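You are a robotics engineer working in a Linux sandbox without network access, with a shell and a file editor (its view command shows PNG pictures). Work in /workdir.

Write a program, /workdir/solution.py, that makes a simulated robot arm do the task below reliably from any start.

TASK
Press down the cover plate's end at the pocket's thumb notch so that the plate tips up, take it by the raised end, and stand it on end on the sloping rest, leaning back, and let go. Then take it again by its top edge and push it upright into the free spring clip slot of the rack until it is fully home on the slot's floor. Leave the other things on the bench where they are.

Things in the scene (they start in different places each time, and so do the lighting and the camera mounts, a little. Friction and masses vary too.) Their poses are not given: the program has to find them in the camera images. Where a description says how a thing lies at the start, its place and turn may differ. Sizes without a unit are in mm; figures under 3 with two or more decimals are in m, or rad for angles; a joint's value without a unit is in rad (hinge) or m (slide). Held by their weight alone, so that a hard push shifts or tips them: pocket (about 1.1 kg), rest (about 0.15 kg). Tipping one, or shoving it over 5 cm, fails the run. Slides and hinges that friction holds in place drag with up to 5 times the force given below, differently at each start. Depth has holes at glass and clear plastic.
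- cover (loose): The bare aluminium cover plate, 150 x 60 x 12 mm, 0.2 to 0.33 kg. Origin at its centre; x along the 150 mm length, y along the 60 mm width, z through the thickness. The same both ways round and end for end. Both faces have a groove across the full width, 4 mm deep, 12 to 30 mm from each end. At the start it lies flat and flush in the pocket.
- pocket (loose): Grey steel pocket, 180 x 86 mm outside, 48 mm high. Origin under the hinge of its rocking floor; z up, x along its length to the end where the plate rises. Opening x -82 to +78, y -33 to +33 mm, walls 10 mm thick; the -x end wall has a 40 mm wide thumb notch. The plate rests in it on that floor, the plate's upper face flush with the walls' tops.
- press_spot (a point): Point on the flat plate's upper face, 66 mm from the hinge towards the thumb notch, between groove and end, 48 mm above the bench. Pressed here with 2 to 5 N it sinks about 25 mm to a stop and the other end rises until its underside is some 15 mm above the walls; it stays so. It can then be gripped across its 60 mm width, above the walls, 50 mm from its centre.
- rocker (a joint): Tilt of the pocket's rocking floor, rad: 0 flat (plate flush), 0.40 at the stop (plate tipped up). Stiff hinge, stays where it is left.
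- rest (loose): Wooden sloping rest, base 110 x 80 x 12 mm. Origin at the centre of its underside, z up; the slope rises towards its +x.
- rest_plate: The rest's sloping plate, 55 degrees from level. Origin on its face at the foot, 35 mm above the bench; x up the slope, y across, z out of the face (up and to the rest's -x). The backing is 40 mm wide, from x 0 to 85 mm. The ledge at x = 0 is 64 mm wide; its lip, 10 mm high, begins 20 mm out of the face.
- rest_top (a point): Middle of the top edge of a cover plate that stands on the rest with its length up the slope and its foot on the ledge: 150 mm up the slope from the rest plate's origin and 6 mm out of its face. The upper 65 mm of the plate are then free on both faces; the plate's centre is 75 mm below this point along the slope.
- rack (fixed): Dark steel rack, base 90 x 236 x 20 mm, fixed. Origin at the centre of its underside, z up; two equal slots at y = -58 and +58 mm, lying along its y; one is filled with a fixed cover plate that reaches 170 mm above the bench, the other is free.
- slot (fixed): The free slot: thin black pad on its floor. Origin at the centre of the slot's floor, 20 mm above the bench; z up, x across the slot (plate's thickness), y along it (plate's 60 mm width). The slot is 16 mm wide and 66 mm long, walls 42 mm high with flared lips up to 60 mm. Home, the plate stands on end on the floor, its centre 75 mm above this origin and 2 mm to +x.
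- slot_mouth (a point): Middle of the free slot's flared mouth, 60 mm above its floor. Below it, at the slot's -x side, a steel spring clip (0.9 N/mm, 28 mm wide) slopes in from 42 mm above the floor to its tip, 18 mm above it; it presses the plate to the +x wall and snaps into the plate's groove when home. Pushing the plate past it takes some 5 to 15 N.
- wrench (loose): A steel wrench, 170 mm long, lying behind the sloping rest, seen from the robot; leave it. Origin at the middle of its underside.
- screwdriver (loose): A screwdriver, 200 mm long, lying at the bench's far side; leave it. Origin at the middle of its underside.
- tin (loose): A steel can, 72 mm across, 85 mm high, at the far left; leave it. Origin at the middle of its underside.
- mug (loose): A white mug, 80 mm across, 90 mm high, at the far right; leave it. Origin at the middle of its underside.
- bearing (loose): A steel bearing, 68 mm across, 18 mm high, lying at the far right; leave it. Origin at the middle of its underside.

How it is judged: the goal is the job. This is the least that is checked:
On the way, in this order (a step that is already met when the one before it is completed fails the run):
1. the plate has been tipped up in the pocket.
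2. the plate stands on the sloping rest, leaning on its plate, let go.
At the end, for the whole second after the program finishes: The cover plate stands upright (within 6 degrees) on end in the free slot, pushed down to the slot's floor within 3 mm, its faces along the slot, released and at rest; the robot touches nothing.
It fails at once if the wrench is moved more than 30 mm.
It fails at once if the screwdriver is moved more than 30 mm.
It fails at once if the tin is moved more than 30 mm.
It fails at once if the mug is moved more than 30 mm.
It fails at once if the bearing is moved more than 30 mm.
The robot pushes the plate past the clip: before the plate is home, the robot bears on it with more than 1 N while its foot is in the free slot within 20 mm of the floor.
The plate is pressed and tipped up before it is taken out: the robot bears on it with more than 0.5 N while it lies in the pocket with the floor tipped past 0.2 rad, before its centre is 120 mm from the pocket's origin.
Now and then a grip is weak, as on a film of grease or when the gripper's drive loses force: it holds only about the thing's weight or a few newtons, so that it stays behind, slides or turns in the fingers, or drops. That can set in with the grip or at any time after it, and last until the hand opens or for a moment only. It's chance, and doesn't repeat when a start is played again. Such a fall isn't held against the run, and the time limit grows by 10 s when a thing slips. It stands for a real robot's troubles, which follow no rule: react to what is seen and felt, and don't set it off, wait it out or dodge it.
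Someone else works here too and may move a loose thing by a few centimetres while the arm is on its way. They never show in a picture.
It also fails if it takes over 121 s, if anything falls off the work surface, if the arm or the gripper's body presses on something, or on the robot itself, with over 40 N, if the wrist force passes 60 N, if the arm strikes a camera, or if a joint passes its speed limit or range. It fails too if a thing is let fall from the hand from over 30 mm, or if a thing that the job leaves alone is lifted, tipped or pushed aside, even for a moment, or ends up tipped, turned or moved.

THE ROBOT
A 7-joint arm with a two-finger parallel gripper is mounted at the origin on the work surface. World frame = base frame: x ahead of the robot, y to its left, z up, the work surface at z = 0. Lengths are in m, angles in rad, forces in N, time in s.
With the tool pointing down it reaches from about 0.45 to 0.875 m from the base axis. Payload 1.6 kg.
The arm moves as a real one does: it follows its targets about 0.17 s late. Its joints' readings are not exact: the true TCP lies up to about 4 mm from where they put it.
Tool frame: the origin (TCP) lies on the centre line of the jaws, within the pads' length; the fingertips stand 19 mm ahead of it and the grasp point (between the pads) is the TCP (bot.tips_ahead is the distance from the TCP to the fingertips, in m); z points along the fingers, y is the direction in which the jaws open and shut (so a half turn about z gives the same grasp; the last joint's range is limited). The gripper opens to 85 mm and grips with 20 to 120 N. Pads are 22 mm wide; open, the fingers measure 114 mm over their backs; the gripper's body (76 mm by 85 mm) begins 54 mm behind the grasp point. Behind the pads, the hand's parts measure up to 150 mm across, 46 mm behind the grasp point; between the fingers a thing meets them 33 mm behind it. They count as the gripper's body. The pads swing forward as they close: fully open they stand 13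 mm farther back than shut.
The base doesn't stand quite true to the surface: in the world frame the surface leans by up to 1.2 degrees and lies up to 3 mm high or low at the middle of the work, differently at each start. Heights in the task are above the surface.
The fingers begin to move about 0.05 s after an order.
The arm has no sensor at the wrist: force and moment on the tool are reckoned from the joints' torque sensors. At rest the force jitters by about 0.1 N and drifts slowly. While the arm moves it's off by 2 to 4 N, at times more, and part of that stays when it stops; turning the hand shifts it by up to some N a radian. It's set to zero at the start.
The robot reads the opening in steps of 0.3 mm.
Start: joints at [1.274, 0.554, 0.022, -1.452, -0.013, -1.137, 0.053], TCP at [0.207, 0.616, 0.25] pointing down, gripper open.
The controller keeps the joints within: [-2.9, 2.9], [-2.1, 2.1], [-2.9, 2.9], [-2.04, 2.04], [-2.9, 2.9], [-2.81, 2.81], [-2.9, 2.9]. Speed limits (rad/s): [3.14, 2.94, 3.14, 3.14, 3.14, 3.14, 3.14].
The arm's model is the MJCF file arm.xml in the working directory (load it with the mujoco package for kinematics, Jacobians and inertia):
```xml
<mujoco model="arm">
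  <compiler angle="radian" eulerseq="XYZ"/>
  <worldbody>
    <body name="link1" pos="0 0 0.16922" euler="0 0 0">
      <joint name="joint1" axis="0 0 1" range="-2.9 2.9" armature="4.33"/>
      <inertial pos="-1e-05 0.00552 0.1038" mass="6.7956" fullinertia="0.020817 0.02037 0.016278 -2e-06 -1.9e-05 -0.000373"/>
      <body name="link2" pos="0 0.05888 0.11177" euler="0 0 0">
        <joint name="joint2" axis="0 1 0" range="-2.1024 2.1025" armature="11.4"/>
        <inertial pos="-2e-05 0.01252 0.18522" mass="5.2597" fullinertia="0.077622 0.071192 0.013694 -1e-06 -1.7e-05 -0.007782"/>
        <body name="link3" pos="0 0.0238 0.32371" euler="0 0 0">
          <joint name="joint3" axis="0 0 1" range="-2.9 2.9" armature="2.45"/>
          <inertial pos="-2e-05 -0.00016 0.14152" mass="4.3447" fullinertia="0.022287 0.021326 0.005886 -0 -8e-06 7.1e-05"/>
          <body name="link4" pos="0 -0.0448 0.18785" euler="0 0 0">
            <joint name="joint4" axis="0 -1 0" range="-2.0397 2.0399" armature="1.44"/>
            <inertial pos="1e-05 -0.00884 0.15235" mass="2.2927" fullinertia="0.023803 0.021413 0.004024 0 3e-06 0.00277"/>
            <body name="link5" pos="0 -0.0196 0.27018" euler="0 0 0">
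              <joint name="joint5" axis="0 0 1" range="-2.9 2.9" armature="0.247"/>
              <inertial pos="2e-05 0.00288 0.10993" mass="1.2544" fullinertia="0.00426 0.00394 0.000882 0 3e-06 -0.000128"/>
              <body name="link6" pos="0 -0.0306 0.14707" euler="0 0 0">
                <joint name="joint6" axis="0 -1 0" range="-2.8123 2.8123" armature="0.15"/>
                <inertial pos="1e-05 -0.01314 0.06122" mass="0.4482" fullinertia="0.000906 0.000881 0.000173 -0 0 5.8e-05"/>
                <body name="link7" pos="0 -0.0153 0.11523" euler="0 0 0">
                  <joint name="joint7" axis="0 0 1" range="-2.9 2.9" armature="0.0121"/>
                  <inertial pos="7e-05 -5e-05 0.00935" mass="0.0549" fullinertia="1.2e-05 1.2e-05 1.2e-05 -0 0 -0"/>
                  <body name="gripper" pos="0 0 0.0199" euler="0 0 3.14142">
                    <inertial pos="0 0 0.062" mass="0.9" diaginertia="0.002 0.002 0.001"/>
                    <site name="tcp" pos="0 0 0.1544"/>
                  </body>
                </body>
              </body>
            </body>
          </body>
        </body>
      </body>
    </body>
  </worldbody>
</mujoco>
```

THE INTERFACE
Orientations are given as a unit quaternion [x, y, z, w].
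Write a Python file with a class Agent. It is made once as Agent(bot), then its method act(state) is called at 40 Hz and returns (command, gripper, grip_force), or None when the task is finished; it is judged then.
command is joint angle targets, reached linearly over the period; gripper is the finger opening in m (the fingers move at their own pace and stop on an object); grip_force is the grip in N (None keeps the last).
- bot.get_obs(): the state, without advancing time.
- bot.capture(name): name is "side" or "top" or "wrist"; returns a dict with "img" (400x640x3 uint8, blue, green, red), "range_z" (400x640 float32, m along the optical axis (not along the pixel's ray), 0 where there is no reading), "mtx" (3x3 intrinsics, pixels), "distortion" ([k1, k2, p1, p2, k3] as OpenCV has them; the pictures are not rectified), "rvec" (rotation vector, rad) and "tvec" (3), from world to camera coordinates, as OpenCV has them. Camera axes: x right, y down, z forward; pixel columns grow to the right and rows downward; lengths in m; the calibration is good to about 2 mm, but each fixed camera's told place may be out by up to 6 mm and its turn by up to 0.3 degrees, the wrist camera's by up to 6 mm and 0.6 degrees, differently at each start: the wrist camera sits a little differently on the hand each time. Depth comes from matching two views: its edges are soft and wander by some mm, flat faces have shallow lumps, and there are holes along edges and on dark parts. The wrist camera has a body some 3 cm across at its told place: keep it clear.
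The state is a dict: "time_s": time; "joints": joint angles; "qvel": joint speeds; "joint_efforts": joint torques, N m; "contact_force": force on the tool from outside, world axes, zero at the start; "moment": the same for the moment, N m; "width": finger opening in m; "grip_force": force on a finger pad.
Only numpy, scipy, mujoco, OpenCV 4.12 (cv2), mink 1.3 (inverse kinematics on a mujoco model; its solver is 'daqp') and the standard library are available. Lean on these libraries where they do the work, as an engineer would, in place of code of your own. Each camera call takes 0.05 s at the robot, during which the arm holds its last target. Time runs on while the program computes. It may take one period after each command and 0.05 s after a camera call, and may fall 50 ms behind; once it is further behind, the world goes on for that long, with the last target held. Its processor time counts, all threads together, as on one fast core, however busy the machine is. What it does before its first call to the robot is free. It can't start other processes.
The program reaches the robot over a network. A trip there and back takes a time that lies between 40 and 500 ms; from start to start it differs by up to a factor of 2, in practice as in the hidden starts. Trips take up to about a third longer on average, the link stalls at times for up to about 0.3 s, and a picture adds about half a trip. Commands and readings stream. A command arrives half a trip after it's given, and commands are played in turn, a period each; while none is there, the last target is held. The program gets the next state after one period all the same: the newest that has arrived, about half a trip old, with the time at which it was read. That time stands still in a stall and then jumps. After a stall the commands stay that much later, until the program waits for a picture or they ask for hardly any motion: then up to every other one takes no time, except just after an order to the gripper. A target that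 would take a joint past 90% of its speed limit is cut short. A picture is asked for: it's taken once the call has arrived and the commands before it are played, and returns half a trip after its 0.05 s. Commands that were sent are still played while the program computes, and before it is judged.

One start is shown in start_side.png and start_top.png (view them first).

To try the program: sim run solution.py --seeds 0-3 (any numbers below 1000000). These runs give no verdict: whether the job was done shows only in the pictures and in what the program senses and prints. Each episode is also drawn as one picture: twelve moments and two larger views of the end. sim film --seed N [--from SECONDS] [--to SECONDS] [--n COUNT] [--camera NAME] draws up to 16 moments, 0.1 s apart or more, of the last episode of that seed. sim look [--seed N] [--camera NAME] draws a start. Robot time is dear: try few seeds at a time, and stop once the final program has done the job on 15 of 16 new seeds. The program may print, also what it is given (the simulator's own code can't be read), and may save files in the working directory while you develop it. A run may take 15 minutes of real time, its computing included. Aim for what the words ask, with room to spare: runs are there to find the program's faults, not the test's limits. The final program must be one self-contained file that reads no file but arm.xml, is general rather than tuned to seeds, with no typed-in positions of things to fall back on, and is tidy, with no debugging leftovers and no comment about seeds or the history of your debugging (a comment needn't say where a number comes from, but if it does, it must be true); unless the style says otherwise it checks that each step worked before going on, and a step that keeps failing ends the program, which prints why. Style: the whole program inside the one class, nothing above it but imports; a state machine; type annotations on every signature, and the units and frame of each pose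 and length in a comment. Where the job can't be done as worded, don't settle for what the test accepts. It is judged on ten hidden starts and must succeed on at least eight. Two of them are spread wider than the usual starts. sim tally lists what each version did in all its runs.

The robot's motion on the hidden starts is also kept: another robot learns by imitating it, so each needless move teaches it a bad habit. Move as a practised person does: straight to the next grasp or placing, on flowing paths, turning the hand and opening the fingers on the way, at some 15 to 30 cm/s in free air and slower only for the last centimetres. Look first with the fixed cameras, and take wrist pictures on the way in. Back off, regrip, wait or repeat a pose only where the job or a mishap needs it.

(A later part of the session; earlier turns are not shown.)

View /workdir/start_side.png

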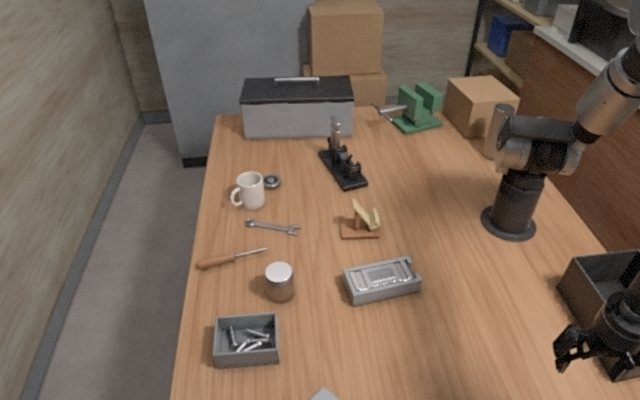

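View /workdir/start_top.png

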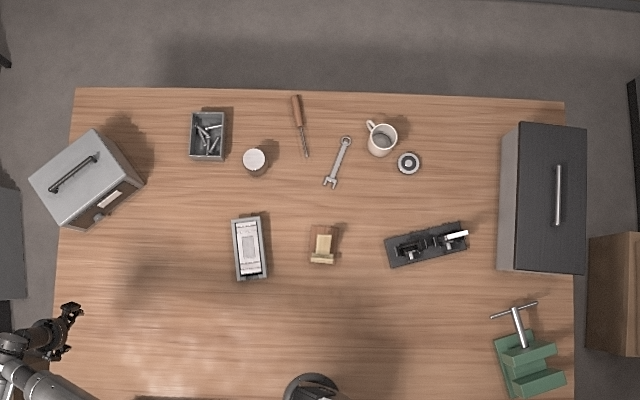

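```bash
cd /workdir; cat > solution.py <<'E'
from collections import Counter
from itertools import product
from typing import Any, Callable, Generator, Optional, Sequence

import cv2
import mink
import mujoco
import numpy as np
from numpy.typing import ArrayLike, NDArray
from scipy.spatial import ConvexHull
from scipy.spatial.transform import Rotation, Slerp


class Agent:
    """Tips the cover plate out of its pocket, stands it on the rest and clips it into the rack.

    A state machine: every state is a generator that yields once per control period and returns
    the next state's name.

        survey -> press -> take -> stand -> regrip -> insert -> push -> check -> done
        (any state that loses the plate) -> find -> the state that suits where the plate lies

    Units: m, rad, N, s; only the shape tables are in mm. A pose is a 4x4 matrix, in the bench
    frame unless said otherwise. Frames:
        world   the robot's base
        bench   the world frame, leaned and raised so that z = 0 is the bench as last seen
        tool    origin at the TCP, z along the fingers, y along the jaws, the camera towards +x
        plate   origin at its centre, x towards the end that is held or uppermost, z out of a face
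        pocket, rest, rack   as in the task's description
    """

    PERIOD = 0.025                      # s
    FREE, NEAR, SLOW = 0.27, 0.12, 0.04  # m/s: in free air, near things, the last centimetres
    TURN = 1.3                          # rad/s, of the hand
    OPEN, AJAR = 0.085, 0.042           # m, jaw openings for the width grip and the edge grip
    GRIP = 100.0                        # N
    TRIES = 5                           # entries into one state before giving up

    LENGTH, WIDTH, THICK = 0.150, 0.060, 0.012  # m, the plate
    PAD_HALF = 0.011                    # m, half a pad's width (tool x)
    WALL_TOP = 0.048                    # m, the pocket's height
    HINGE = 0.032                       # m, height of the rocker's hinge (pocket z)
    TIPPED = 0.40                       # rad, the rocker at its stop
    PRESS_X = -0.066                    # m, press spot (pocket x)
    PRESS_Z = 0.022                     # m, height of the fingertips with the rocker at its stop
    SLOPE = np.radians(55)              # rad, the rest's backing from level
    REST_FOOT = (-0.030, 0.0, 0.035)    # m, foot of the backing's face (rest frame)
    SLOT_Y, SLOT_FLOOR = 0.058, 0.020   # m, slot centres and floor (rack frame)
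    HOME_X = 0.002                      # m, the plate's centre when home (rack x)
    EDGE_DEPTH = 0.021                  # m, TCP below the plate's top edge in the edge grip

    CELL = 0.003                        # m, cell of the height maps
    MAP_CORNER = np.array([0.15, -0.80])  # m, bench x and y of cell (0, 0)
    MAP_SHAPE = (320, 534)              # cells along bench x and y

    def __init__(self, bot: Any) -> None:
        self.bot = bot
        model = mujoco.MjModel.from_xml_path("arm.xml")
        self.arm = mink.Configuration(model)        # follows the commands
        self.scratch = mink.Configuration(model)    # for planning
        self.tcp_task = mink.FrameTask("tcp", "site", 1.0, 0.3, lm_damping=0.05)
        self.elbow_task = mink.PostureTask(model, [0, 0, 0.01, 0, 0, 0, 0])
        self.elbow_task.set_target(np.zeros(7))
        self.limits = [mink.ConfigurationLimit(model, min_distance_from_limits=0.012)]
        self.joint_max = model.jnt_range[:, 1].copy()   # rad, the ranges are symmetric
        self.rng = np.random.default_rng(0)

        self.shapes = self._build_shapes()
        self.skins = {name: self._skin(faces, 0.002)[0] for name, faces in self.shapes.items()}
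        self.plate_samples = self._skin(self.shapes["plate"], 0.005)
        self.templates = {name: self._template(name) for name in ("full", "pocket", "rest", "rack")}
        self.rays: dict[str, NDArray] = {}          # per camera: x/z, y/z, 1 of every pixel

        self.bench = np.eye(4)                      # bench frame in the world frame
        self.mount = np.eye(4)                      # wrist camera in the tool frame, as told
        self.mount_shift = np.zeros(3)              # m, tool frame: true less told camera place
        self.poses: dict[str, NDArray] = {}         # pocket, rest and rack
        self.clutter = np.zeros(self.MAP_SHAPE, np.float32)  # m, heights of all other things
        self.free_side = 1.0                        # sign of the free slot's rack y
        self.plate = np.eye(4)                      # the plate, while it is not held
        self.held = np.eye(4)                       # the plate in the tool frame, while it is
        self.held_width = 0.0                       # m, jaw opening on the held plate
        self.was_tipped = False
        self.view: dict[str, Any] = {}              # the newest picture
        self.obs: dict[str, Any] = {}
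        self.opening = self.OPEN                    # m, as ordered
        self.trouble = "nothing"
        self.machine = self._run()

    def act(self, state: dict[str, Any]) -> Optional[tuple[NDArray, float, float]]:
        self.obs = state
        try:
            next(self.machine)
        except StopIteration:
            return None
        return self.arm.q, self.opening, self.GRIP

    # ------------------------------------------------------------------ state machine

    def _run(self) -> Generator[None, None, None]:
        states = {"survey": self._survey, "press": self._press, "take": self._take,
                  "stand": self._stand, "regrip": self._regrip, "insert": self._insert,
                  "push": self._push, "check": self._check, "find": self._find}
        self.arm.update(self.obs["joints"])
        entries: Counter = Counter()
        state = "survey"
        while state != "done":
            entries[state] += 1
            if entries[state] > self.TRIES:
                print(f"Giving up: '{state}' keeps failing. Last trouble: {self.trouble}.")
                return
            state = yield from states[state]()
        print("The plate is home in the slot.")

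    def _setback(self, trouble: str, state: str) -> str:
        """Reports what went wrong and names the state that deals with it."""
        self.trouble = trouble
        print(f"{self.obs['time_s']:.1f} s: {trouble}; going to '{state}'")
        return state

    def _survey(self) -> Generator[None, None, str]:
        """Finds the fixtures from above and calibrates the wrist camera on the finger pads."""
        self._calibrate_wrist()
        self._look("top")
        for name, shape in (("pocket", "full"), ("rest", "rest"), ("rack", "rack")):
            if not self._detect(name, shape):
                yield
                return self._setback(f"the {name} is not to be seen", "survey")
        rack_points = self._into(self.poses["rack"], self.view["points"])
        tall = rack_points[self._within(rack_points, (-0.03, -0.1, 0.11), (0.03, 0.1, 0.19))]
        if len(tall) == 0:
            return self._setback("the rack's fixed plate is not to be seen", "survey")
        self.free_side = -float(np.sign(np.median(tall[:, 1])))
        self._map_clutter()
        return "press"

    def _press(self) -> Generator[None, None, str]:
        """Presses the plate's end down with the shut fingertips and looks whether it tipped."""
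        self.opening = 0.0
        tilt = self._press_tilt()
        hover = self._press_pose(tilt, self.WALL_TOP + 0.055)
        yield from self._move(self._transit(hover))
        yield from self._look_wrist()
        if not self._relocate("pocket", "full"):
            return self._setback("the pocket is not where it was", "find")
        tilt = self._press_tilt()
        above = self._press_pose(tilt, self.WALL_TOP + 0.008)
        yield from self._move([(self._press_pose(tilt, self.WALL_TOP + 0.025), self.NEAR),
                               (above, self.NEAR),
                               (self._press_pose(tilt, self.PRESS_Z + 0.004), self.SLOW),
                               (self._press_pose(tilt, self.PRESS_Z), self.SLOW / 2)],
                              self._force_guard(32.0))
        yield from self._wait(0.1)

        self.plate = self._plate_in_pocket(self.TIPPED)
        grasp = self._plan_width_grip()
        if grasp is None:
            grasp = self.plate @ self._width_grip(0.055, np.radians(45), 0.0)
        clear = self._press_pose(tilt, self.WALL_TOP + 0.03)
        yield from self._move([(clear, self.NEAR), (self._standoff(grasp), self.FREE)],
                              opening=(0, self.OPEN))
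        yield from self._look_wrist()
        self._relocate("pocket", "pocket")
        if not self._refine_plate([self._plate_in_pocket(a) for a in (self.TIPPED, 0.25, 0.0)]):
            return self._setback("the plate is not seen in the pocket", "find")
        if self._pitch(self.plate) < self.TIPPED - 0.07:
            return self._setback("the plate has not tipped up fully", "press")
        return "take"

    def _take(self) -> Generator[None, None, str]:
        """Grips the plate, just seen from close by, across its width."""
        grasp = self._plan_width_grip()
        if grasp is None:
            return self._setback("there is no room to grip the plate", "find")
        self.opening = self.OPEN
        route = [(grasp @ self._pose((0, 0, -0.035)), self.NEAR),
                 (grasp @ self._pose((0, 0, -0.010)), self.NEAR), (grasp, self.SLOW)]
        if not (yield from self._move(route, self._force_guard(20.0))):
            return self._setback("the hand met something on the way to the plate", "find")
        if not (yield from self._grip(self.WIDTH)):
            return self._setback("the fingers missed the plate", "find")
        return "stand"

    def _stand(self) -> Generator[None, None, str]:
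        """Carries the plate to the rest, sets its foot on the ledge, leans it back and lets go."""
        start = self._tool()
        lift = self._shifted(start, (0, 0, 0.07))
        side = np.sign(self._into(self.poses["rest"], start[:3, 3])[1])
        hover = self._shifted(self._holding(self._plate_on_rest()),
                              self.poses["rest"][:3, :3] @ (0, 0.04 * side, 0.09))
        route = [(self._shifted(start, (0, 0, 0.015)), self.NEAR), (lift, self.FREE)]
        if not (yield from self._move(route + self._transit(hover, lift, True), self._dropped)):
            return self._setback("the plate slipped out of the fingers", "find")
        yield from self._look_wrist()
        if not self._refine_held():
            return self._setback("the plate is not seen in the hand", "find" if self._dropped() else "stand")
        if not self._relocate("rest", "rest"):
            return self._setback("the rest is not where it was", "stand")

        # A plate that has swung down in the fingers comes in steeply and is then leaned back.
        pitch = self._pitch(self._tool() @ self.held)
        lean = float(np.clip(pitch - self.SLOPE, 0.02, 0.37))
        route = [(self._holding(self._plate_on_rest(0.050, 0.012, lean)), self.FREE),
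                 (self._holding(self._plate_on_rest(0.016, 0.003, lean)), self.NEAR),
                 (self._holding(self._plate_on_rest(0.002, 0.0015, lean)), self.SLOW),
                 (self._holding(self._plate_on_rest(0.0005, 0.001)), self.NEAR)]
        pressing = self._force_guard(15.0)

        def upset() -> bool:
            return self._dropped() or pressing()

        if not (yield from self._move(route, upset)):
            if self._dropped():
                return self._setback("the plate slipped out of the fingers", "find")
            if np.linalg.norm((self._tool() - route[-1][0])[:3, 3]) > 0.008:
                return self._setback("the plate met something above the ledge", "stand")
        yield from self._release(self.OPEN)
        self.plate = self._plate_on_rest()
        return "regrip"

    def _regrip(self) -> Generator[None, None, str]:
        """Checks that the plate stands on the rest and takes it by its top edge."""
        grasp = self._plan_edge_grip()
        if grasp is None:
            return self._setback("the plate's top edge is out of reach", "find")
        start = self._tool()
        hover = self._shifted(grasp, self.plate[:3, :3] @ (0.058, 0, 0.015))
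        away = self._shifted(start, self.plate[:3, 0] * 0.02 - start[:3, 2] * 0.02)
        near = np.linalg.norm((start - grasp)[:3, 3]) < 0.06
        yield from self._move([(away, self.NEAR), (hover, self.FREE)] if near else self._transit(hover))
        self.opening = self.AJAR
        yield from self._look_wrist()
        if not (self._refine_plate([self.plate]) and self._is_on_rest()):
            return self._setback("the plate does not stand on the rest", "find")
        grasp = self._plan_edge_grip()
        if grasp is None or not (yield from self._take_edge(grasp)):
            return self._setback("the fingers missed the top edge", "find")
        return "insert"

    def _insert(self) -> Generator[None, None, str]:
        """Carries the plate to the rack and lines it up on the free slot."""
        start = self._tool()
        along = (start @ self.held)[:3, 0]
        out = self._shifted(start, along * 0.02)
        lift = self._shifted(out, (0, 0, 0.04))
        over = self._holding(self._plate_in_slot(0.09))
        hovers = [self._shifted(over, self.poses["rack"][:3, 0] * x) for x in (-0.045, 0.045)]
        hover = min(hovers, key=self._hover_cost)
        route = [(out, self.NEAR), (lift, self.FREE)] + self._transit(hover, lift, True)
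        if not (yield from self._move(route, self._dropped)):
            return self._setback("the plate slipped out of the fingers", "find")
        yield from self._look_wrist()
        if not self._refine_held():
            return self._setback("the plate is not seen in the hand", "find" if self._dropped() else "insert")
        if not self._relocate("rack", "rack"):
            return self._setback("the rack is not where it was", "insert")
        return "push"

    def _push(self) -> Generator[None, None, str]:
        """Lowers the held plate into the slot, pushes it past the clip and lets go."""
        stages = ((0.080, self.NEAR), (0.050, self.NEAR), (0.004, self.SLOW), (-0.001, self.SLOW / 3))
        height = self._foot_height(self._tool() @ self.held)
        route = [(self._holding(self._plate_in_slot(z)), speed) for z, speed in stages if z < height]
        pressing = self._force_guard(32.0)

        def upset() -> bool:
            return self._dropped() or pressing()

        yield from self._move(route, upset)
        if self._dropped():
            return self._setback("the plate slipped out of the fingers", "find")
        if self._foot_height(self._tool() @ self.held) > 0.022:
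            return self._setback("the plate jammed in the slot's mouth", "insert")
        yield from self._release(self.AJAR)
        return "check"

    def _check(self) -> Generator[None, None, str]:
        """Draws the hand back and looks whether the plate is home; if not, takes it again."""
        yield from self._move([(self._shifted(self._tool(), (0, 0, 0.075)), self.FREE)])
        yield from self._look_wrist()
        self._relocate("rack", "rack")
        guesses = [self._plate_in_slot(z) for z in (0.0, 0.010, 0.022)]
        if not (self._refine_plate(guesses) and self._is_in_slot()):
            return self._setback("the plate is not seen in the slot", "find")
        if self._foot_height(self.plate) < 0.0018 and self._pitch(self.plate) > np.radians(86):
            return "done"
        grasp = self._plan_edge_grip()
        if grasp is None or not (yield from self._take_edge(grasp)):
            return self._setback("the fingers missed the top edge", "find")
        return self._setback("the plate is not fully home", "push")

    def _find(self) -> Generator[None, None, str]:
        """Looks for a plate that has got away, and goes on from where it lies."""
        yield from self._wait(0.1)
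        return "find"

    # ------------------------------------------------------------------ gripping

    def _grip(self, size: float) -> Generator[None, None, bool]:
        """Shuts the fingers on the plate; true if they stop at the given size (m)."""
        yield from self._wait(0.1)
        self.opening = 0.0
        for _ in range(round(2.5 / self.PERIOD)):
            yield
            if self.obs["grip_force"] > 0.4 * self.GRIP or self.obs["width"] < size - 0.006:
                break
        self.held_width = size
        self.held = self._centred(np.linalg.inv(self._tool()) @ self.plate)
        return abs(self.obs["width"] - size) < 0.005

    def _take_edge(self, grasp: NDArray) -> Generator[None, None, bool]:
        """Slides the fingers down over the plate's top edge to the grasp pose and grips."""
        self.opening = self.AJAR
        route = [(self._shifted(grasp, self.plate[:3, 0] * 0.042), self.NEAR),
                 (self._shifted(grasp, self.plate[:3, 0] * 0.008), self.NEAR), (grasp, self.SLOW)]
        if not (yield from self._move(route, self._force_guard(15.0))):
            return False
        return (yield from self._grip(self.THICK))

    def _release(self, opening: float) -> Generator[None, None, None]:
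        """Opens the fingers to the given opening (m) and waits until they have left the plate."""
        yield from self._wait(0.15)
        self.opening = opening
        for _ in range(round(2.0 / self.PERIOD)):
            yield
            if self.obs["width"] > self.held_width + 0.003:
                break

    def _dropped(self) -> bool:
        return self.obs["width"] < self.held_width - 0.009

    def _centred(self, plate: NDArray) -> NDArray:
        """A plate pose (tool frame) as the jaws leave it: square to the pads and between them."""
        axis = plate[:3, int(np.argmax(np.abs(plate[1, :3])))]
        turn = Rotation.align_vectors([0, np.sign(axis[1]), 0], axis)[0].as_matrix()
        centred = np.eye(4)
        centred[:3, :3] = turn @ plate[:3, :3]
        centred[:3, 3] = turn @ plate[:3, 3] * (1, 0, 1)
        return centred

    def _holding(self, plate: NDArray) -> NDArray:
        """The tool pose that puts the held plate at the given pose."""
        return plate @ np.linalg.inv(self.held)

    def _tips(self, opening: float) -> float:
        """Tool z (m) of the fingertips at a jaw opening (m): the pads swing back as they open."""
        return self.bot.tips_ahead - 0.013 * (opening / self.OPEN) ** 2.7

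    # ------------------------------------------------------------------ where things go

    def _press_pose(self, tilt: float, height: float) -> NDArray:
        """Tool pose with the fingertips' low corner `height` (m) above the bench at the press spot.

        With a tilt (rad) the hand leans over the plate's far end."""
        sin = np.sin(tilt)
        tips = self._pose((self.PRESS_X - 0.015 * sin, 0, height + self.PAD_HALF * sin), pitch=tilt)
        return self.poses["pocket"] @ tips @ self._pose((0, 0, self.bot.tips_ahead), roll=np.pi)

    def _press_tilt(self) -> float:
        """The least lean (rad) of the hand with which the press spot is within easy reach."""
        for tilt in np.radians([0, 8, 16, 24]):
            if self._strain(self._press_pose(tilt, self.PRESS_Z)) == 0:
                break
        return float(tilt)

    def _plate_in_pocket(self, tilt: float) -> NDArray:
        """The plate on the rocker, tipped by `tilt` (rad)."""
        above_hinge = self.WALL_TOP - self.THICK / 2 - self.HINGE
        return (self.poses["pocket"] @ self._pose((0, 0, self.HINGE), pitch=-tilt)
                @ self._pose((0, 0, above_hinge)))

    def _plate_on_rest(self, up: float = 0.0, out: float = 0.0, lean: float = 0.0) -> NDArray:
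        """The plate on the rest, drawn `up` (m) along its length, `out` (m) of the backing's face
        and standing steeper by `lean` (rad), about its foot's front edge."""
        return (self.poses["rest"] @ self._pose(self.REST_FOOT, pitch=-self.SLOPE)
                @ self._pose((0, 0, out + self.THICK), pitch=-lean)
                @ self._pose((up + self.LENGTH / 2, 0, -self.THICK / 2)))

    def _plate_in_slot(self, height: float) -> NDArray:
        """The plate upright in line with the free slot, its foot `height` (m) above the floor."""
        centre = (self.HOME_X, self.free_side * self.SLOT_Y, self.SLOT_FLOOR + self.LENGTH / 2 + height)
        return self.poses["rack"] @ self._pose(centre, pitch=-np.pi / 2)

    def _foot_height(self, plate: NDArray) -> float:
        """Height (m) of the plate's foot above the slot's floor."""
        return float(plate[2, 3] - plate[2, 0] * self.LENGTH / 2 - self.SLOT_FLOOR)

    def _is_on_rest(self) -> bool:
        error = np.linalg.inv(self._plate_on_rest()) @ self.plate
        return bool(np.all(np.abs(error[:3, 3]) < (0.008, 0.018, 0.010)) and error[0, 0] > 0.98)

    def _is_in_slot(self) -> bool:
        foot = self._into(self._plate_in_slot(0.0), self.plate[:3, 3] - self.plate[:3, 0] * self.LENGTH / 2)
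        return bool(np.all(np.abs(foot[1:]) < 0.008) and self._foot_height(self.plate) < 0.04
                    and self._pitch(self.plate) > np.radians(70))

    def _width_grip(self, along: float, angle: float, reach: float) -> NDArray:
        """Tool pose in the plate frame, jaws across the width, `along` (m) from the centre.

        The fingers point `angle` (rad) off the plate's length, into its +z face, and their tips
        end `reach` (m) past its mid-plane."""
        return (self._pose((along, 0, 0), pitch=np.pi / 2 - angle, roll=np.pi)
                @ self._pose((0, 0, reach - self._tips(self.WIDTH))))

    def _plan_width_grip(self) -> Optional[NDArray]:
        """The best width grip with room for the hand and within reach both here and at the rest."""
        relief = self._relief(0.003)
        hand = np.vstack([self._hand_points(self.WIDTH), self._hand_points(self.OPEN)])
        corner = self._pose((self.PAD_HALF, 0, self._tips(self.WIDTH)))
        options = []
        for end, along, angle in product((0.0, np.pi), (0.055, 0.035), np.radians(np.arange(5, 86, 10))):
            plate = self.plate @ self._pose(yaw=end)
            for reach in np.arange(0.014, -0.008, -0.001):
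                grip = self._width_grip(along, angle, reach)
                bite = self.THICK / 2 - (grip @ corner)[2, 3]   # m, pad past the plate's upper face
                if bite < 0.008:
                    break
                if self._headroom(relief, plate @ grip, hand) > 0.003:
                    turn = np.arccos(np.clip((plate @ grip)[:3, 0] @ self._tool()[:3, 0], -1, 1))
                    cost = abs(angle - np.radians(45)) - 100 * min(bite, 0.018) + 5 * along + 0.3 * turn
                    options.append((cost, plate, grip))
                    break
        best, least = None, np.inf
        for cost, plate, grip in sorted(options, key=self._first):
            if cost >= least:
                break
            cost += self._strain(plate @ grip) + self._strain(self._plate_on_rest() @ grip)
            if cost < least:
                best, least = (plate, grip), cost
        if best is None:
            return None
        self.plate = best[0]
        return best[0] @ best[1]

    def _plan_edge_grip(self) -> Optional[NDArray]:
        """A grip on both faces at the top edge that is within reach both here and at the slot.

        The camera goes on the fixed plate's side, and the hand leans only if the reach needs it."""
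        best, least = None, np.inf
        for lean, side in product(np.radians([0, 10, -10, 20, -20]), (-self.free_side, self.free_side)):
            cost = abs(lean) + 0.1 * (side == self.free_side)
            if cost >= least:
                continue
            grip = self._pose((self.LENGTH / 2 - self.EDGE_DEPTH, 0, 0), yaw=lean)
            grip[:3, :3] = grip[:3, :3] @ np.array([[0, 0, -1], [side, 0, 0], [0, -side, 0]])
            hover = self._shifted(self.plate @ grip, self.plate[:3, 0] * 0.058)
            cost += self._strain(hover) + self._strain(self._plate_in_slot(0.0) @ grip)
            if cost < least:
                best, least = self.plate @ grip, cost
        return best

    def _standoff(self, grasp: NDArray) -> NDArray:
        """The tool pose from which a width grip is checked with the wrist camera."""
        return grasp @ self._pose((0, 0, -0.055))

    def _hover_cost(self, hover: NDArray) -> float:
        return self._strain(hover) + float(np.linalg.norm((hover - self._tool())[:3, 3]))

    # ------------------------------------------------------------------ motion

    def _tool(self, joints: Optional[NDArray] = None) -> NDArray:
        """The tool pose at the given joint angles, or as last commanded."""
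        self.scratch.update(self.arm.q if joints is None else joints)
        return np.linalg.inv(self.bench) @ self.scratch.get_transform_frame_to_world("tcp", "site").as_matrix()

    def _solve(self, arm: mink.Configuration, tool: NDArray, rounds: int) -> None:
        """Moves a configuration towards a tool pose."""
        self.tcp_task.set_target(mink.SE3.from_matrix(self.bench @ tool))
        for _ in range(rounds):
            step = mink.solve_ik(arm, [self.tcp_task, self.elbow_task], 1.0, "daqp", 1e-5, limits=self.limits)
            arm.integrate_inplace(step, 1.0)
            if np.abs(step).max() < 1e-3:
                break

    def _joints_for(self, tool: NDArray) -> NDArray:
        """Joint angles for a tool pose, with the elbow up."""
        bearing = np.arctan2(tool[1, 3], tool[0, 3])
        twist = bearing - np.arctan2(-tool[0, 1], tool[1, 1]) + np.pi
        twist = np.clip((twist + np.pi) % (2 * np.pi) - np.pi, -2.8, 2.8)
        self.scratch.update(np.array([bearing, 0.7, 0.0, -1.5, 0.0, -0.95, twist]))
        self._solve(self.scratch, tool, 12)
        return self.scratch.q

    def _strain(self, tool: NDArray) -> float:
        """0 for a tool pose in easy reach, more near a limit or singularity, infinite out of reach."""
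        joints = self._joints_for(tool)
        error = np.linalg.inv(tool) @ self._tool(joints)
        if np.linalg.norm(error[:3, 3]) > 0.001 or np.abs(error[:3, :3] - np.eye(3)).max() > 0.01:
            return np.inf
        excess = [*(np.abs(joints) - self.joint_max + 0.07), joints[3] + 0.4, joints[5] + 0.3]
        return 10 * float(np.clip(excess, 0, None).sum())

    def _transit(self, goal: NDArray, start: Optional[NDArray] = None,
                 carrying: bool = False) -> list[tuple[NDArray, float]]:
        """A route through free air to a tool pose, arched just enough to clear what is on the bench."""
        first = self.arm.q if start is None else self._joints_for(start)
        last = self._joints_for(goal)
        shares = np.linspace(0, 1, 25)
        tools = [self._tool(first + share * (last - first)) for share in shares]
        body = self._hand_points(self.OPEN)
        if carrying:
            body = np.vstack([body, self._out_of(self.held, self.plate_samples[0][::7])])
        relief = self._relief(0.018)
        lifts = np.array([0.018 - self._headroom(relief, tool, body) for tool in tools])
        if carrying:  # leave room for the plate to swing down in the fingers
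            hanging = np.array([self._height_at(relief, tool[:3, 3]) + 0.14 - tool[2, 3] for tool in tools])
            lifts = np.maximum(lifts, hanging)
        lifts = np.clip(lifts, 0, None)
        lifts[[0, -1]] = 0
        corners = np.sort(ConvexHull(np.vstack([np.c_[shares, lifts], (0.5, -1)])).vertices)[:-1]
        lifts = np.interp(shares, shares[corners], lifts[corners])
        route = [(self._shifted(tool, (0, 0, lift)), self.FREE) for tool, lift in zip(tools, lifts)]
        return route[1:-1] + [(goal, self.FREE)]

    def _move(self, route: Sequence[tuple[NDArray, float]], stop: Optional[Callable[[], bool]] = None,
              opening: Optional[tuple[int, float]] = None) -> Generator[None, None, bool]:
        """Flows through (tool pose, speed in m/s) waypoints; false if `stop` cut the move short.

        `opening` is (waypoint number, jaw opening in m), ordered on passing that waypoint."""
        tools = np.array([self._tool()] + [tool for tool, _ in route])
        turns = Rotation.from_matrix(tools[:, :3, :3])
        speeds = np.array([speed for _, speed in route])
        spans = np.maximum(np.linalg.norm(np.diff(tools[:, :3, 3], axis=0), axis=1) / speeds,
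                           (turns[:-1].inv() * turns[1:]).magnitude() / self.TURN)
        knots = np.r_[0, np.cumsum(spans + 1e-4)]
        window = np.hanning(20)[1:-1]
        ticks = np.arange(1 - len(window), knots[-1] / self.PERIOD + len(window))
        times = np.clip(ticks * self.PERIOD, 0, knots[-1])
        quats = Slerp(knots, turns)(times).as_quat()
        quats[1:] *= np.cumprod(np.sign(np.sum(quats[1:] * quats[:-1], axis=1)))[:, None]
        track = np.c_[np.array([np.interp(times, knots, axis) for axis in tools[:, :3, 3].T]).T, quats, times]
        track = np.array([np.convolve(column, window / window.sum(), "valid") for column in track.T]).T
        for sample, turn in zip(track[1:], Rotation.from_quat(track[1:, 3:7]).as_matrix()):
            if stop is not None and stop():
                yield from self._halt()
                return False
            if opening is not None and sample[7] >= knots[opening[0] + 1] - 1e-6:
                self.opening = opening[1]
            tool = np.eye(4)
            tool[:3, :3], tool[:3, 3] = turn, sample[:3]
            self._solve(self.arm, tool, 2)
            yield
        return True

    def _halt(self) -> Generator[None, None, None]:
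        """Ends a move; after a contact, takes the target back to where the arm was felt to be."""
        if not self._dropped() or self.opening > 0:
            for joints in np.linspace(self.arm.q, self.obs["joints"], 5)[1:]:
                self.arm.update(joints)
                yield
        yield from self._wait(0.2)

    def _wait(self, seconds: float) -> Generator[None, None, None]:
        for _ in range(round(seconds / self.PERIOD)):
            yield

    def _force_guard(self, limit: float) -> Callable[[], bool]:
        """A test for the force on the tool having changed by more than `limit` (N) from now."""
        baseline = np.array(self.obs["contact_force"])

        def exceeded() -> bool:
            return bool(np.linalg.norm(self.obs["contact_force"] - baseline) > limit)

        return exceeded

    # ------------------------------------------------------------------ clearance

    def _hand_points(self, opening: float) -> NDArray:
        """Points (m, tool frame) on the outline of fingers, body and camera at a jaw opening (m)."""
        half, tips = opening / 2, self._tips(opening)
        pads = product((-self.PAD_HALF, 0, self.PAD_HALF), (half + 0.002, half + 0.008), (tips, tips - 0.02))
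        backs = product((-0.007, 0.007), (half + 0.015,), (tips - 0.008, tips - 0.03))
        links = product((-0.02, 0.02), (0.045, 0.06, 0.075), (-0.046,))
        body = product((-0.038, 0, 0.038), (0, 0.021, 0.043), (-0.054, -0.09, -0.13))
        camera = product((0.055, 0.085), (0, 0.03), (-0.105, -0.14))
        points = np.array([*pads, *backs, *links, *body, *camera])
        return np.vstack([points, points * (1, -1, 1)])

    def _cells(self, points: NDArray) -> tuple[NDArray, NDArray]:
        """Height map indices of points (m, bench frame)."""
        index = np.rint((points[..., :2] - self.MAP_CORNER) / self.CELL).astype(int)
        return index[..., 0].clip(0, self.MAP_SHAPE[0] - 1), index[..., 1].clip(0, self.MAP_SHAPE[1] - 1)

    def _height_map(self, points: NDArray) -> NDArray:
        """Height (m) of the highest point in each cell; -1 where there is none."""
        heights = np.full(self.MAP_SHAPE, -1.0, np.float32)
        np.maximum.at(heights.ravel(), np.ravel_multi_index(self._cells(points), self.MAP_SHAPE),
                      points[:, 2].astype(np.float32))
        return heights

    def _height_at(self, heights: NDArray, points: NDArray) -> NDArray:
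        return heights[self._cells(points)]

    def _grown(self, heights: NDArray, margin: float) -> NDArray:
        """A height map with everything widened by `margin` (m)."""
        size = 2 * round(margin / self.CELL) + 1
        return cv2.dilate(heights, cv2.getStructuringElement(cv2.MORPH_ELLIPSE, (size, size)))

    def _fixture_map(self) -> NDArray:
        """Height map of pocket, rest and rack with its fixed plate, from their shapes."""
        parts = [self._out_of(pose, self.skins[name]) for name, pose in self.poses.items()]
        return self._height_map(np.vstack(parts + [self._out_of(self._fixed_plate(), self.skins["plate"])]))

    def _fixed_plate(self) -> NDArray:
        return self._shifted(self._plate_in_slot(0.0), self.poses["rack"][:3, 1] * -2 * self.free_side * self.SLOT_Y)

    def _map_clutter(self) -> None:
        """Keeps the heights of everything in the top view but the fixtures and the arm."""
        points = self.view["points"]
        heights = cv2.medianBlur(self._height_map(points[points[:, 2] < 0.22]), 3)
        fixtures = self._grown(self._fixture_map(), 0.024) > 0
        self.clutter = np.where(fixtures | (heights < 0.009), 0, heights).astype(np.float32)

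    def _relief(self, margin: float) -> NDArray:
        """Height map of all obstacles, widened by `margin` (m)."""
        return self._grown(np.maximum(self._grown(self.clutter, 0.006), self._fixture_map()), margin)

    def _headroom(self, relief: NDArray, tool: NDArray, body: NDArray) -> float:
        """Least height (m) above a height map of points given in the tool frame."""
        points = self._out_of(tool, body)
        return float(np.min(points[:, 2] - self._height_at(relief, points)))

    # ------------------------------------------------------------------ pictures

    def _capture(self, camera: str) -> tuple[dict[str, Any], NDArray, NDArray]:
        """A picture, its camera's told pose (world frame) and its sound points (m, camera frame)."""
        shot = self.bot.capture(camera)
        depth = shot["range_z"]
        if camera not in self.rays:
            pixels = np.indices(depth.shape, np.float32)[::-1].reshape(2, -1).T
            flat = cv2.undistortPoints(np.ascontiguousarray(pixels[:, None]), shot["mtx"], shot["distortion"])
            self.rays[camera] = np.c_[flat[:, 0], np.ones(len(flat), np.float32)]
        box = np.ones((3, 3), np.uint8)
        jump = cv2.dilate(depth, box) - cv2.erode(np.where(depth > 0, depth, np.float32(9)), box)
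        sound = np.flatnonzero((depth > 0) & (jump < np.minimum(0.06 * depth, 0.04)))
        to_camera = np.eye(4)
        to_camera[:3, :3], to_camera[:3, 3] = cv2.Rodrigues(shot["rvec"])[0], shot["tvec"]
        return shot, np.linalg.inv(to_camera), self.rays[camera][sound] * depth.ravel()[sound, None]

    def _calibrate_wrist(self) -> None:
        """Corrects the wrist camera's told place by where it sees the open pads; the arm is at rest."""
        _, camera, points = self._capture("wrist")
        self.mount = np.linalg.inv(self.bench @ self._tool(self.bot.get_obs()["joints"])) @ camera
        points = self._out_of(self.mount, points[points[:, 2] < 0.17])
        points = points[self._within(points, (-0.02, -0.058, -0.040), (0.02, 0.058, 0.015))]
        pads = self._fit(self.shapes["pads"], np.eye(4), points, self.mount[:3, 3], (0, 1, 2), 0.008, 0.0015)
        self.mount_shift = -pads[:3, 3]

    def _look_wrist(self) -> Generator[None, None, None]:
        yield from self._wait(0.05)
        self._look("wrist")

    def _look(self, name: str) -> None:
        """Takes a picture, levels the bench frame on it and keeps it as the view."""
        shot, camera, points = self._capture(name)
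        self.obs = self.bot.get_obs()
        tool = self.bench @ self._tool()
        if name == "wrist":
            tool = camera @ np.linalg.inv(self.mount)
            camera = self._shifted(camera, tool[:3, :3] @ self.mount_shift)
        self._level(self._out_of(camera, points[::23]))
        to_bench = np.linalg.inv(self.bench)
        camera, tool = to_bench @ camera, to_bench @ tool
        points = self._out_of(camera, points)
        self.view = {"shot": shot, "camera": camera, "tool": tool,
                     "noise": 0.0025 if name == "wrist" else 0.007,     # m, of a point on a face
                     "points": points, "raised": points[points[:, 2] > 0.006]}
        local = self._into(tool, self.view["raised"])
        hand = self._within(local, (-0.045, -0.09, -0.2), (0.045, 0.09, self._tips(self.obs["width"]) + 0.008))
        between = (np.abs(local[:, 1]) < self.obs["width"] / 2 - 0.001) & (local[:, 2] > -0.034)
        beside = (np.abs(local[:, 0]) > self.PAD_HALF + 0.002) & (local[:, 2] > -0.024)
        self.view["raised"] = self.view["raised"][~hand | between | beside]

    def _level(self, points: NDArray) -> None:
        """Fits the bench frame to the bench's top among points (m, world frame)."""
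        points = points[self._within(points, (0.2, -0.6, -0.025), (0.95, 0.6, 0.025))]
        if len(points) < 300:
            return
        terms = np.c_[points[:, :2], np.ones(len(points))]
        error = self._into(self.bench, points)[:, 2]
        error -= np.median(error)
        for band in (0.008, 0.005, 0.003, 0.003):
            keep = np.abs(error) < band
            plane = np.linalg.lstsq(terms[keep], points[keep, 2], rcond=None)[0]
            error = points[:, 2] - terms @ plane
        self.bench = self._pose((0, 0, plane[2]), pitch=-np.arctan(plane[0]), roll=np.arctan(plane[1]))

    # ------------------------------------------------------------------ finding things

    def _search(self, shape: str, heights: NDArray, places: NDArray, yaws: NDArray) -> tuple[NDArray, float]:
        """The pose at which a shape matches a height map best, and the mismatch there (0 to 1).

        `places` are bench x, y (m) and `yaws` turns about z (rad) to try."""
        template = self.templates[shape]
        starts = np.ravel_multi_index(self._cells(places), self.MAP_SHAPE)
        best, least = np.eye(4), np.inf
        for yaw in yaws:
            offsets = np.rint(self._out_of(self._pose(yaw=yaw), template)[:, :2] / self.CELL).astype(int)
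            seen = heights.take(starts[:, None] + offsets @ (self.MAP_SHAPE[1], 1), mode="clip")
            miss = np.minimum(np.abs(seen - template[:, 2].astype(np.float32)) / 0.015, 1)
            miss = np.where(seen < -0.5, 0.4, miss).mean(axis=1)
            if miss.min() < least:
                best, least = self._pose((*places[miss.argmin()], 0), yaw=yaw), float(miss.min())
        return best, least

    def _detect(self, name: str, shape: str) -> bool:
        """Finds a fixture anywhere within the arm's reach in the view."""
        heights = self._height_map(self.view["points"])
        heights = np.where(heights < -0.5, self._grown(heights, self.CELL), heights)
        places = np.indices(self.MAP_SHAPE)[:, ::2, ::2].reshape(2, -1).T * self.CELL + self.MAP_CORNER
        skin = self.skins[shape]
        middle = skin[np.linalg.norm(skin[:, :2], axis=1) < 0.002, 2].max()
        reach = np.linalg.norm(places, axis=1)
        places = places[(np.abs(self._height_at(heights, places) - middle) < 0.010) & (reach > 0.3) & (reach < 0.92)]
        if len(places) == 0:
            return False
        pose, miss = self._search(shape, heights, places, np.radians(np.arange(0, 360, 10)))
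        # The outlines of pocket and rack are the same end for end: only a close fit tells which is which.
        ends = [self._fit_fixture(shape, pose @ self._pose(yaw=yaw)) for yaw in (0.0, np.pi)]
        self.poses[name] = min(ends, key=self._first)[1]
        return miss < 0.45

    def _relocate(self, name: str, shape: str) -> bool:
        """Finds a fixture again in the view, near where it was: it may have been moved."""
        old = self.poses[name]
        points = self.view["points"]
        points = points[self._within(points, old[:3, 3] - (0.22, 0.22, 0.02), old[:3, 3] + (0.22, 0.22, 0.112))]
        steps = np.arange(-0.066, 0.067, 0.006)
        places = old[:2, 3] + np.array(list(product(steps, steps)))
        yaws = np.arctan2(old[1, 0], old[0, 0]) + np.radians(np.arange(-24, 25, 6))
        pose, miss = self._search(shape, self._height_map(points), places, yaws)
        if miss > 0.36:
            return False
        self.poses[name] = self._fit_fixture(shape, pose)[1]
        return True

    def _fit_fixture(self, shape: str, guess: NDArray) -> tuple[float, NDArray]:
        """Mean misfit (m) and pose of a shape standing on the bench, fitted to the view."""
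        skin, eye, noise = self.skins[shape], self.view["camera"][:3, 3], self.view["noise"]
        points = self.view["raised"]
        points = points[self._within(self._into(guess, points), skin.min(0) - 0.012, skin.max(0) + 0.012)]
        points = self._thinned(points, 1500)
        pose = self._fit(self.shapes[shape], guess, points, eye, (0, 1, 5), 0.012, noise)
        gaps = self._gaps(self.shapes[shape], pose, points, eye)[0]
        return float(np.minimum(gaps, 2 * noise).mean()), pose

    def _loose_points(self, centre: NDArray, radius: float) -> NDArray:
        """The view's points within `radius` (m) of a place that lie on no fixture."""
        points, eye = self.view["raised"], self.view["camera"][:3, 3]
        points = self._thinned(points[np.linalg.norm(points - centre, axis=1) < radius], 6000)
        parts = [(name, pose) for name, pose in self.poses.items()] + [("plate", self._fixed_plate())]
        for shape, pose in parts:
            skin = self.skins[shape]
            near = np.flatnonzero(self._within(self._into(pose, points), skin.min(0) - 0.01, skin.max(0) + 0.01))
            gaps = self._gaps(self.shapes[shape], pose, points[near], eye)[0]
            points = np.delete(points, near[gaps < 1.2 * self.view["noise"]], axis=0)
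        return points

    def _support(self, plate: NDArray) -> float:
        """How well the view bears out a plate pose: seen area less thrice the seen-through area (m2)."""
        samples, normals = self.plate_samples
        shot, camera = self.view["shot"], self.view["camera"]
        points = self._into(camera, self._out_of(plate, samples))
        normals = normals @ (camera[:3, :3].T @ plate[:3, :3]).T
        facing = -np.sum(points * normals, axis=1) / np.linalg.norm(points, axis=1)
        usable = (facing > 0.12) & (points[:, 2] > 0.03) & (np.abs(points[:, :2]).max(1) < 1.3 * points[:, 2])
        points, facing = points[usable], facing[usable]
        if len(points) == 0:
            return 0.0
        pixels = cv2.projectPoints(points, np.zeros(3), np.zeros(3), shot["mtx"], shot["distortion"])[0]
        column, row = np.rint(pixels[:, 0]).astype(int).T
        depth = np.pad(shot["range_z"], 1)
        depth = depth[(row + 1).clip(0, depth.shape[0] - 1), (column + 1).clip(0, depth.shape[1] - 1)]
        beyond = ((depth - points[:, 2]) * facing / self.view["noise"])[depth > 0]
        return float(np.sum(np.abs(beyond) < 1) - 3 * np.sum(beyond > 2)) * 0.005 ** 2

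    def _best_plate(self, guesses: Sequence[NDArray], points: NDArray,
                    fit: Callable[[NDArray, NDArray], NDArray]) -> tuple[float, NDArray]:
        """Support (m2) and pose of the best of the guesses, each fitted to the points around it."""
        size = np.array([self.LENGTH, self.WIDTH, self.THICK]) / 2 + 0.012
        fits = [fit(guess, self._thinned(points[self._within(self._into(guess, points), -size, size)], 1200))
                for guess in guesses]
        return max(((self._support(pose), pose) for pose in fits), key=self._first)

    def _fit_plate(self, guess: NDArray, points: NDArray) -> NDArray:
        return self._fit(self.shapes["plate"], guess, points, self.view["camera"][:3, 3], range(6),
                         0.010, self.view["noise"])

    def _refine_plate(self, guesses: Sequence[NDArray]) -> bool:
        """Measures the free plate's pose in the view, starting from guesses."""
        support, pose = self._best_plate(guesses, self._loose_points(guesses[0][:3, 3], 0.11), self._fit_plate)
        if support < 0.0004:
            return False
        self.plate = pose
        return True

    def _refine_held(self) -> bool:
        """Measures how the plate sits in the fingers: it can slide and turn in the pads' plane."""
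        tool = self.view["tool"]
        eye = self._into(tool, self.view["camera"][:3, 3])
        points = self._loose_points(tool[:3, 3], 0.16)

        def fit(guess: NDArray, near: NDArray) -> NDArray:
            return tool @ self._fit(self.shapes["plate"], np.linalg.inv(tool) @ guess, self._into(tool, near), eye,
                                    (0, 2, 4), 0.010, self.view["noise"], pivot=np.zeros(3))

        support, pose = self._best_plate([tool @ self.held], points, fit)
        moved = np.linalg.norm((pose - tool @ self.held)[:3, 3]) > 0.003
        if moved or support < 0.0004:
            slips = [tool @ self._pose(pitch=turn) @ self.held @ self._pose((-slide, 0, 0))
                     for turn, slide in product(np.radians(np.arange(-75, 76, 3)), (0, 0.01, 0.02, 0.03))]
            slips.sort(key=self._support, reverse=True)
            support, pose = self._best_plate([pose] + slips[:4], points, fit)
        if support < 0.0004:
            return False
        self.held = np.linalg.inv(tool) @ pose
        return True

    # ------------------------------------------------------------------ shapes and fitting

    def _build_shapes(self) -> dict[str, tuple[NDArray, NDArray, NDArray]]:
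        """Each thing as boxes (x, y and z ranges in mm, in its own frame), turned into faces."""
        same = np.eye(4)
        plate = [((-45, 45), (-30, 30), (-6, 6)),
                 ((45, 63), (-30, 30), (-2, 2)), ((63, 75), (-30, 30), (-6, 6)),
                 ((-63, -45), (-30, 30), (-2, 2)), ((-75, -63), (-30, 30), (-6, 6))]
        pocket = [(same, box) for box in (
            ((-92, 88), (33, 43), (0, 48)), ((-92, 88), (-43, -33), (0, 48)), ((78, 88), (-33, 33), (0, 48)),
            ((-92, -82), (20, 33), (0, 48)), ((-92, -82), (-33, -20), (0, 48)), ((-92, -82), (-20, 20), (0, 14)))]
        flush = self._pose((0, 0, self.WALL_TOP - self.THICK / 2))
        slope = self._pose(self.REST_FOOT, pitch=-self.SLOPE)
        rest = [(same, ((-55, 55), (-40, 40), (0, 12))), (same, ((6, 18), (-16, 16), (12, 74))),
                (slope, ((0, 85), (-20, 20), (-8, 0))), (slope, ((-6, 0), (-32, 32), (-8, 24))),
                (slope, ((0, 10), (-32, 32), (20, 24)))]
        rack = [(same, ((-45, 45), (-118, 118), (0, 20)))]
        for side in (-1, 1):
            slot = self._pose((0, side * self.SLOT_Y, self.SLOT_FLOOR))
            rack += [(slot, ((-40, -36), (-14, 14), (0, 38))), (slot, ((-36, -10), (-5, 5), (28, 31))),
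                     (slot @ self._pose((-0.0105, 0, 0.042), pitch=-0.43), ((-2, 0), (-14, 14), (-26, 0)))]
            # Walls: turn about z, distance from the slot's centre (m), extent along the wall (mm).
            for yaw, distance, extent in ((0, 0.008, (-30, 30)), (np.pi / 2, 0.033, (-12, 12)),
                                          (-np.pi / 2, 0.033, (-12, 12)),
                                          (np.pi, 0.008, (20, 30)), (np.pi, 0.008, (-30, -20))):
                wall = slot @ self._pose(yaw=yaw) @ self._pose((distance, 0, 0.042))
                rack += [(wall, ((0, 4), extent, (-42, 0))),
                         (wall @ self._pose(pitch=0.5), ((0, 3), extent, (0, 21.5)))]
        tips = 1000 * self._tips(self.OPEN)
        pads = [(same, ((-11, 11), y, (tips - 37.5, tips))) for y in ((42.7, 50), (-50, -42.7))]
        boxes = {"plate": [(same, box) for box in plate], "pocket": pocket, "rest": rest, "rack": rack,
                 "full": pocket + [(flush, box) for box in plate], "pads": pads}
        return {name: self._faces(parts) for name, parts in boxes.items()}

    @staticmethod
    def _faces(boxes: Sequence[tuple[NDArray, ArrayLike]]) -> tuple[NDArray, NDArray, NDArray]:
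        """Centres (m), axes (rows: two along the face, then its normal) and half sizes (m) of faces."""
        centres, axes, halves = [], [], []
        for (pose, ranges), normal, sign in product(boxes, range(3), (-1, 1)):
            low, high = np.array(ranges).T / 1000
            order = [(normal + 1) % 3, (normal + 2) % 3, normal]
            half, frame = (high - low)[order] / 2, sign * pose[:3, order].T
            centres.append(pose[:3, :3] @ (low + high) / 2 + pose[:3, 3] + frame[2] * half[2])
            axes.append(frame)
            halves.append(half * (1, 1, 0))
        return np.array(centres), np.array(axes), np.array(halves)

    @staticmethod
    def _skin(faces: tuple[NDArray, NDArray, NDArray], spacing: float) -> tuple[NDArray, NDArray]:
        """Points about `spacing` (m) apart on the faces, and their normals."""
        points, normals = [], []
        for centre, axes, half in zip(*faces):
            counts = np.maximum(np.rint(2 * half[:2] / spacing).astype(int), 1)
            grid = ((np.indices(counts).reshape(2, -1).T + 0.5) / counts * 2 - 1) * half[:2]
            points.append(centre + grid @ axes[:2])
            normals.append(np.tile(axes[2], (len(grid), 1)))
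        return np.vstack(points), np.vstack(normals)

    def _template(self, shape: str) -> NDArray:
        """Sample points (m, own frame) of a fixture's top and of the bare bench around it."""
        skin = self.skins[shape]
        middle = np.r_[self.MAP_CORNER + self.CELL * np.array(self.MAP_SHAPE) // 2 * 0 + 0.3, 0]
        heights = self._height_map(skin + middle)
        points = self.rng.uniform(skin.min(0) - 0.014, skin.max(0) + 0.014, (300, 3))
        points[:, 2] = self._height_at(heights, points + middle)
        inside = self._within(points, (*skin.min(0)[:2], -2), (*skin.max(0)[:2], 2))
        points = points[~inside | (points[:, 2] > 0)]
        points[:, 2] = points[:, 2].clip(0)
        return points

    def _gaps(self, faces: tuple[NDArray, NDArray, NDArray], pose: NDArray, points: NDArray,
              eye: NDArray) -> tuple[NDArray, NDArray]:
        """Distance (m) and direction to each point from the nearest face turned towards the eye."""
        centres, axes, halves = faces
        front = np.sum((self._into(pose, eye) - centres) * axes[:, 2], axis=1) > 0
        centres, axes = centres[front], axes[front]
        halves = np.maximum(halves[front] - 0.0005, 0).ravel().astype(np.float32)  # depth frays at edges
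        local = self._into(pose, points) @ axes.reshape(-1, 3).T - np.einsum("fij,fj->fi", axes, centres).ravel()
        local = local.astype(np.float32)
        offsets = (local - np.clip(local, -halves, halves)).reshape(len(points), len(axes), 3)
        nearest = np.einsum("pfi,pfi->pf", offsets, offsets).argmin(axis=1)
        offsets = np.einsum("pi,pij->pj", offsets[np.arange(len(points)), nearest], axes[nearest])
        gaps = np.linalg.norm(offsets, axis=1)
        return gaps, offsets @ pose[:3, :3].T / (gaps[:, None] + 1e-9)

    def _fit(self, faces: tuple[NDArray, NDArray, NDArray], pose: NDArray, points: NDArray, eye: NDArray,
             freedoms: Sequence[int], coarse: float, fine: float, pivot: Optional[NDArray] = None) -> NDArray:
        """Robust fit of a shape's pose to points seen from `eye`, all in one frame.

        `freedoms` picks from shifts along x, y, z (0 to 2) and turns about them (3 to 5). Points
        count up to a distance from the faces that shrinks from `coarse` to `fine` (m)."""
        freedoms = list(freedoms)
        damping = np.diag(np.array([1, 1, 1, 0.002, 0.002, 0.002])[freedoms])
        for band in np.r_[np.geomspace(coarse, fine, 10), [fine] * 4]:
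            gaps, directions = self._gaps(faces, pose, points, eye)
            centre = pose[:3, 3] if pivot is None else pivot
            jacobian = np.c_[directions, np.cross(points - centre, directions)][:, freedoms]
            weighted = jacobian.T * np.clip(1 - (gaps / band) ** 2, 0, None) ** 2
            step = np.zeros(6)
            step[freedoms] = np.linalg.solve(weighted @ jacobian + damping, weighted @ gaps)
            change = np.eye(4)
            change[:3, :3] = cv2.Rodrigues(step[3:])[0]
            change[:3, 3] = step[:3] + centre - change[:3, :3] @ centre
            pose = change @ pose
        return pose

    # ------------------------------------------------------------------ small geometry

    @staticmethod
    def _pose(place: ArrayLike = (0, 0, 0), yaw: float = 0.0, pitch: float = 0.0, roll: float = 0.0) -> NDArray:
        """A pose from a place (m) and turns (rad) about z, then the new y, then the new x."""
        pose = np.eye(4)
        pose[:3, :3], pose[:3, 3] = Rotation.from_euler("ZYX", [yaw, pitch, roll]).as_matrix(), place
        return pose

    @staticmethod
    def _shifted(pose: NDArray, shift: ArrayLike) -> NDArray:
        """A pose moved by `shift` (m) in the frame it is given in."""
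        moved = pose.copy()
        moved[:3, 3] += shift
        return moved

    @staticmethod
    def _out_of(pose: NDArray, points: NDArray) -> NDArray:
        """Points (m) given in a pose's own frame, in the frame the pose is given in."""
        return points @ pose[:3, :3].T + pose[:3, 3]

    @staticmethod
    def _into(pose: NDArray, points: NDArray) -> NDArray:
        """The inverse of `_out_of`."""
        return (points - pose[:3, 3]) @ pose[:3, :3]

    @staticmethod
    def _within(points: NDArray, low: ArrayLike, high: ArrayLike) -> NDArray:
        """Which points lie in the box between two corners."""
        inside = (points > low) & (points < high)
        return inside[:, 0] & inside[:, 1] & inside[:, 2]

    @staticmethod
    def _pitch(plate: NDArray) -> float:
        """Angle (rad) of the plate's length from level."""
        return float(np.arcsin(np.clip(plate[2, 0], -1, 1)))

    @staticmethod
    def _first(option: tuple) -> float:
        return option[0]

    def _thinned(self, points: NDArray, count: int) -> NDArray:
        return points if len(points) <= count else points[self.rng.choice(len(points), count, replace=False)]
E
sed -i 's|middle = np.r_\[self.MAP_CORNER + self.CELL \* np.array(self.MAP_SHAPE) // 2 \* 0 + 0.3, 0\]|middle = np.r_[self.MAP_CORNER + self.CELL * np.array(self.MAP_SHAPE) / 2, 0]|' solution.py
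cat > dev/off.py <<'E'
import sys,time; sys.path.insert(0,'/workdir')
from util import *
from solution import Agent
np.set_printoptions(precision=4,suppress=True,linewidth=160)
class Bot:
    tips_ahead=.019
    def capture(s,n): return s.D[n]
    def get_obs(s): return s.D['st']
def xyy(T): return np.array([T[0,3],T[1,3],np.degrees(np.arctan2(T[1,0],T[0,0]))])
def overlay(a,items,sc=2):
    v=a.view;im=cv2.resize((255*(v['shot']['img']/255)**.6).astype(np.uint8),None,fx=sc,fy=sc,interpolation=cv2.INTER_CUBIC)
    for sh,T in items:
        for c,ax,h in zip(*a.shapes[sh]):
            if (a._into(T,v['camera'][:3,3])-c)@ax[2]<0: continue
            p=a._into(v['camera'],a._out_of(T,c+(np.array([[1,1],[1,-1],[-1,-1],[-1,1]])*h[:2])@ax[:2]))
            if (p[:,2]<.02).any() or (abs(p[:,:2]).max(1)>1.6*p[:,2]).any():continue
            u=cv2.projectPoints(p,np.zeros(3),np.zeros(3),v['shot']['mtx'],v['shot']['distortion'])[0]
            cv2.polylines(im,[np.rint(((u+.5)*sc-.5)*16).astype(np.int32)],True,(0,0,255) if sh=='plate' else (0,255,0),1,cv2.LINE_AA,4)
    return im
if __name__=='__main__':
  for i in range(4):
    b=Bot();b.D=pickle.load(open(f'data/s{i}.pkl','rb'));a=Agent(b);a.obs=b.D['st'];a.arm.update(a.obs['joints'])
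    of=a._fit_fixture;os_=a._search
    def f(*x): r=of(*x);print('    fit',x[0],round(r[0]*1e3,3),xyy(r[1]));return r
    def g(*x): r=os_(*x);print('    search',x[0],len(x[2]),round(r[1],3),xyy(r[0]));return r
    a._fit_fixture=f;a._search=g
    t=time.process_time()
    try: next(a._survey())
    except StopIteration as e: print(e.value)
    print(i,time.process_time()-t,a.mount_shift*1e3,a.free_side)
    t=time.process_time();print('tilt',a._press_tilt(),time.process_time()-t)
    a.plate=a._plate_in_pocket(.4);t=time.process_time();G=a._plan_width_grip();print(np.linalg.inv(a.plate)@G,time.process_time()-t)
    a.plate=a._plate_on_rest();t=time.process_time();G=a._plan_edge_grip();print(np.linalg.inv(a.plate)@G,time.process_time()-t)
  pics,log=pickle.load(open('data/survey.pkl','rb'));ims=[]
  for c in pics[1:]:
    b.D={'wrist':c,'st':c['st']};a.arm.update(c['q']);t=time.process_time();a._look('wrist');t1=time.process_time();n=c['tag'][:-1];sh='full' if n=='pocket' else n
    print(c['tag'],a._relocate(n,sh),t1-t,time.process_time()-t1,(a.bench@a.poses[n])[:3,3]);ims.append(overlay(a,[(sh,a.poses[n])],3)[:750,300:1700] if c['tag']!='rack1' else overlay(a,[(sh,a.poses[n])],3)[:750,520:])
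  cv2.imwrite('pics/a.png',cv2.resize(np.vstack([np.hstack([ims[k],ims[k+1]]) for k in (0,2,4)]),None,fx=.7,fy=.7,interpolation=cv2.INTER_AREA))
E
OMP_NUM_THREADS=1 python dev/off.py
```

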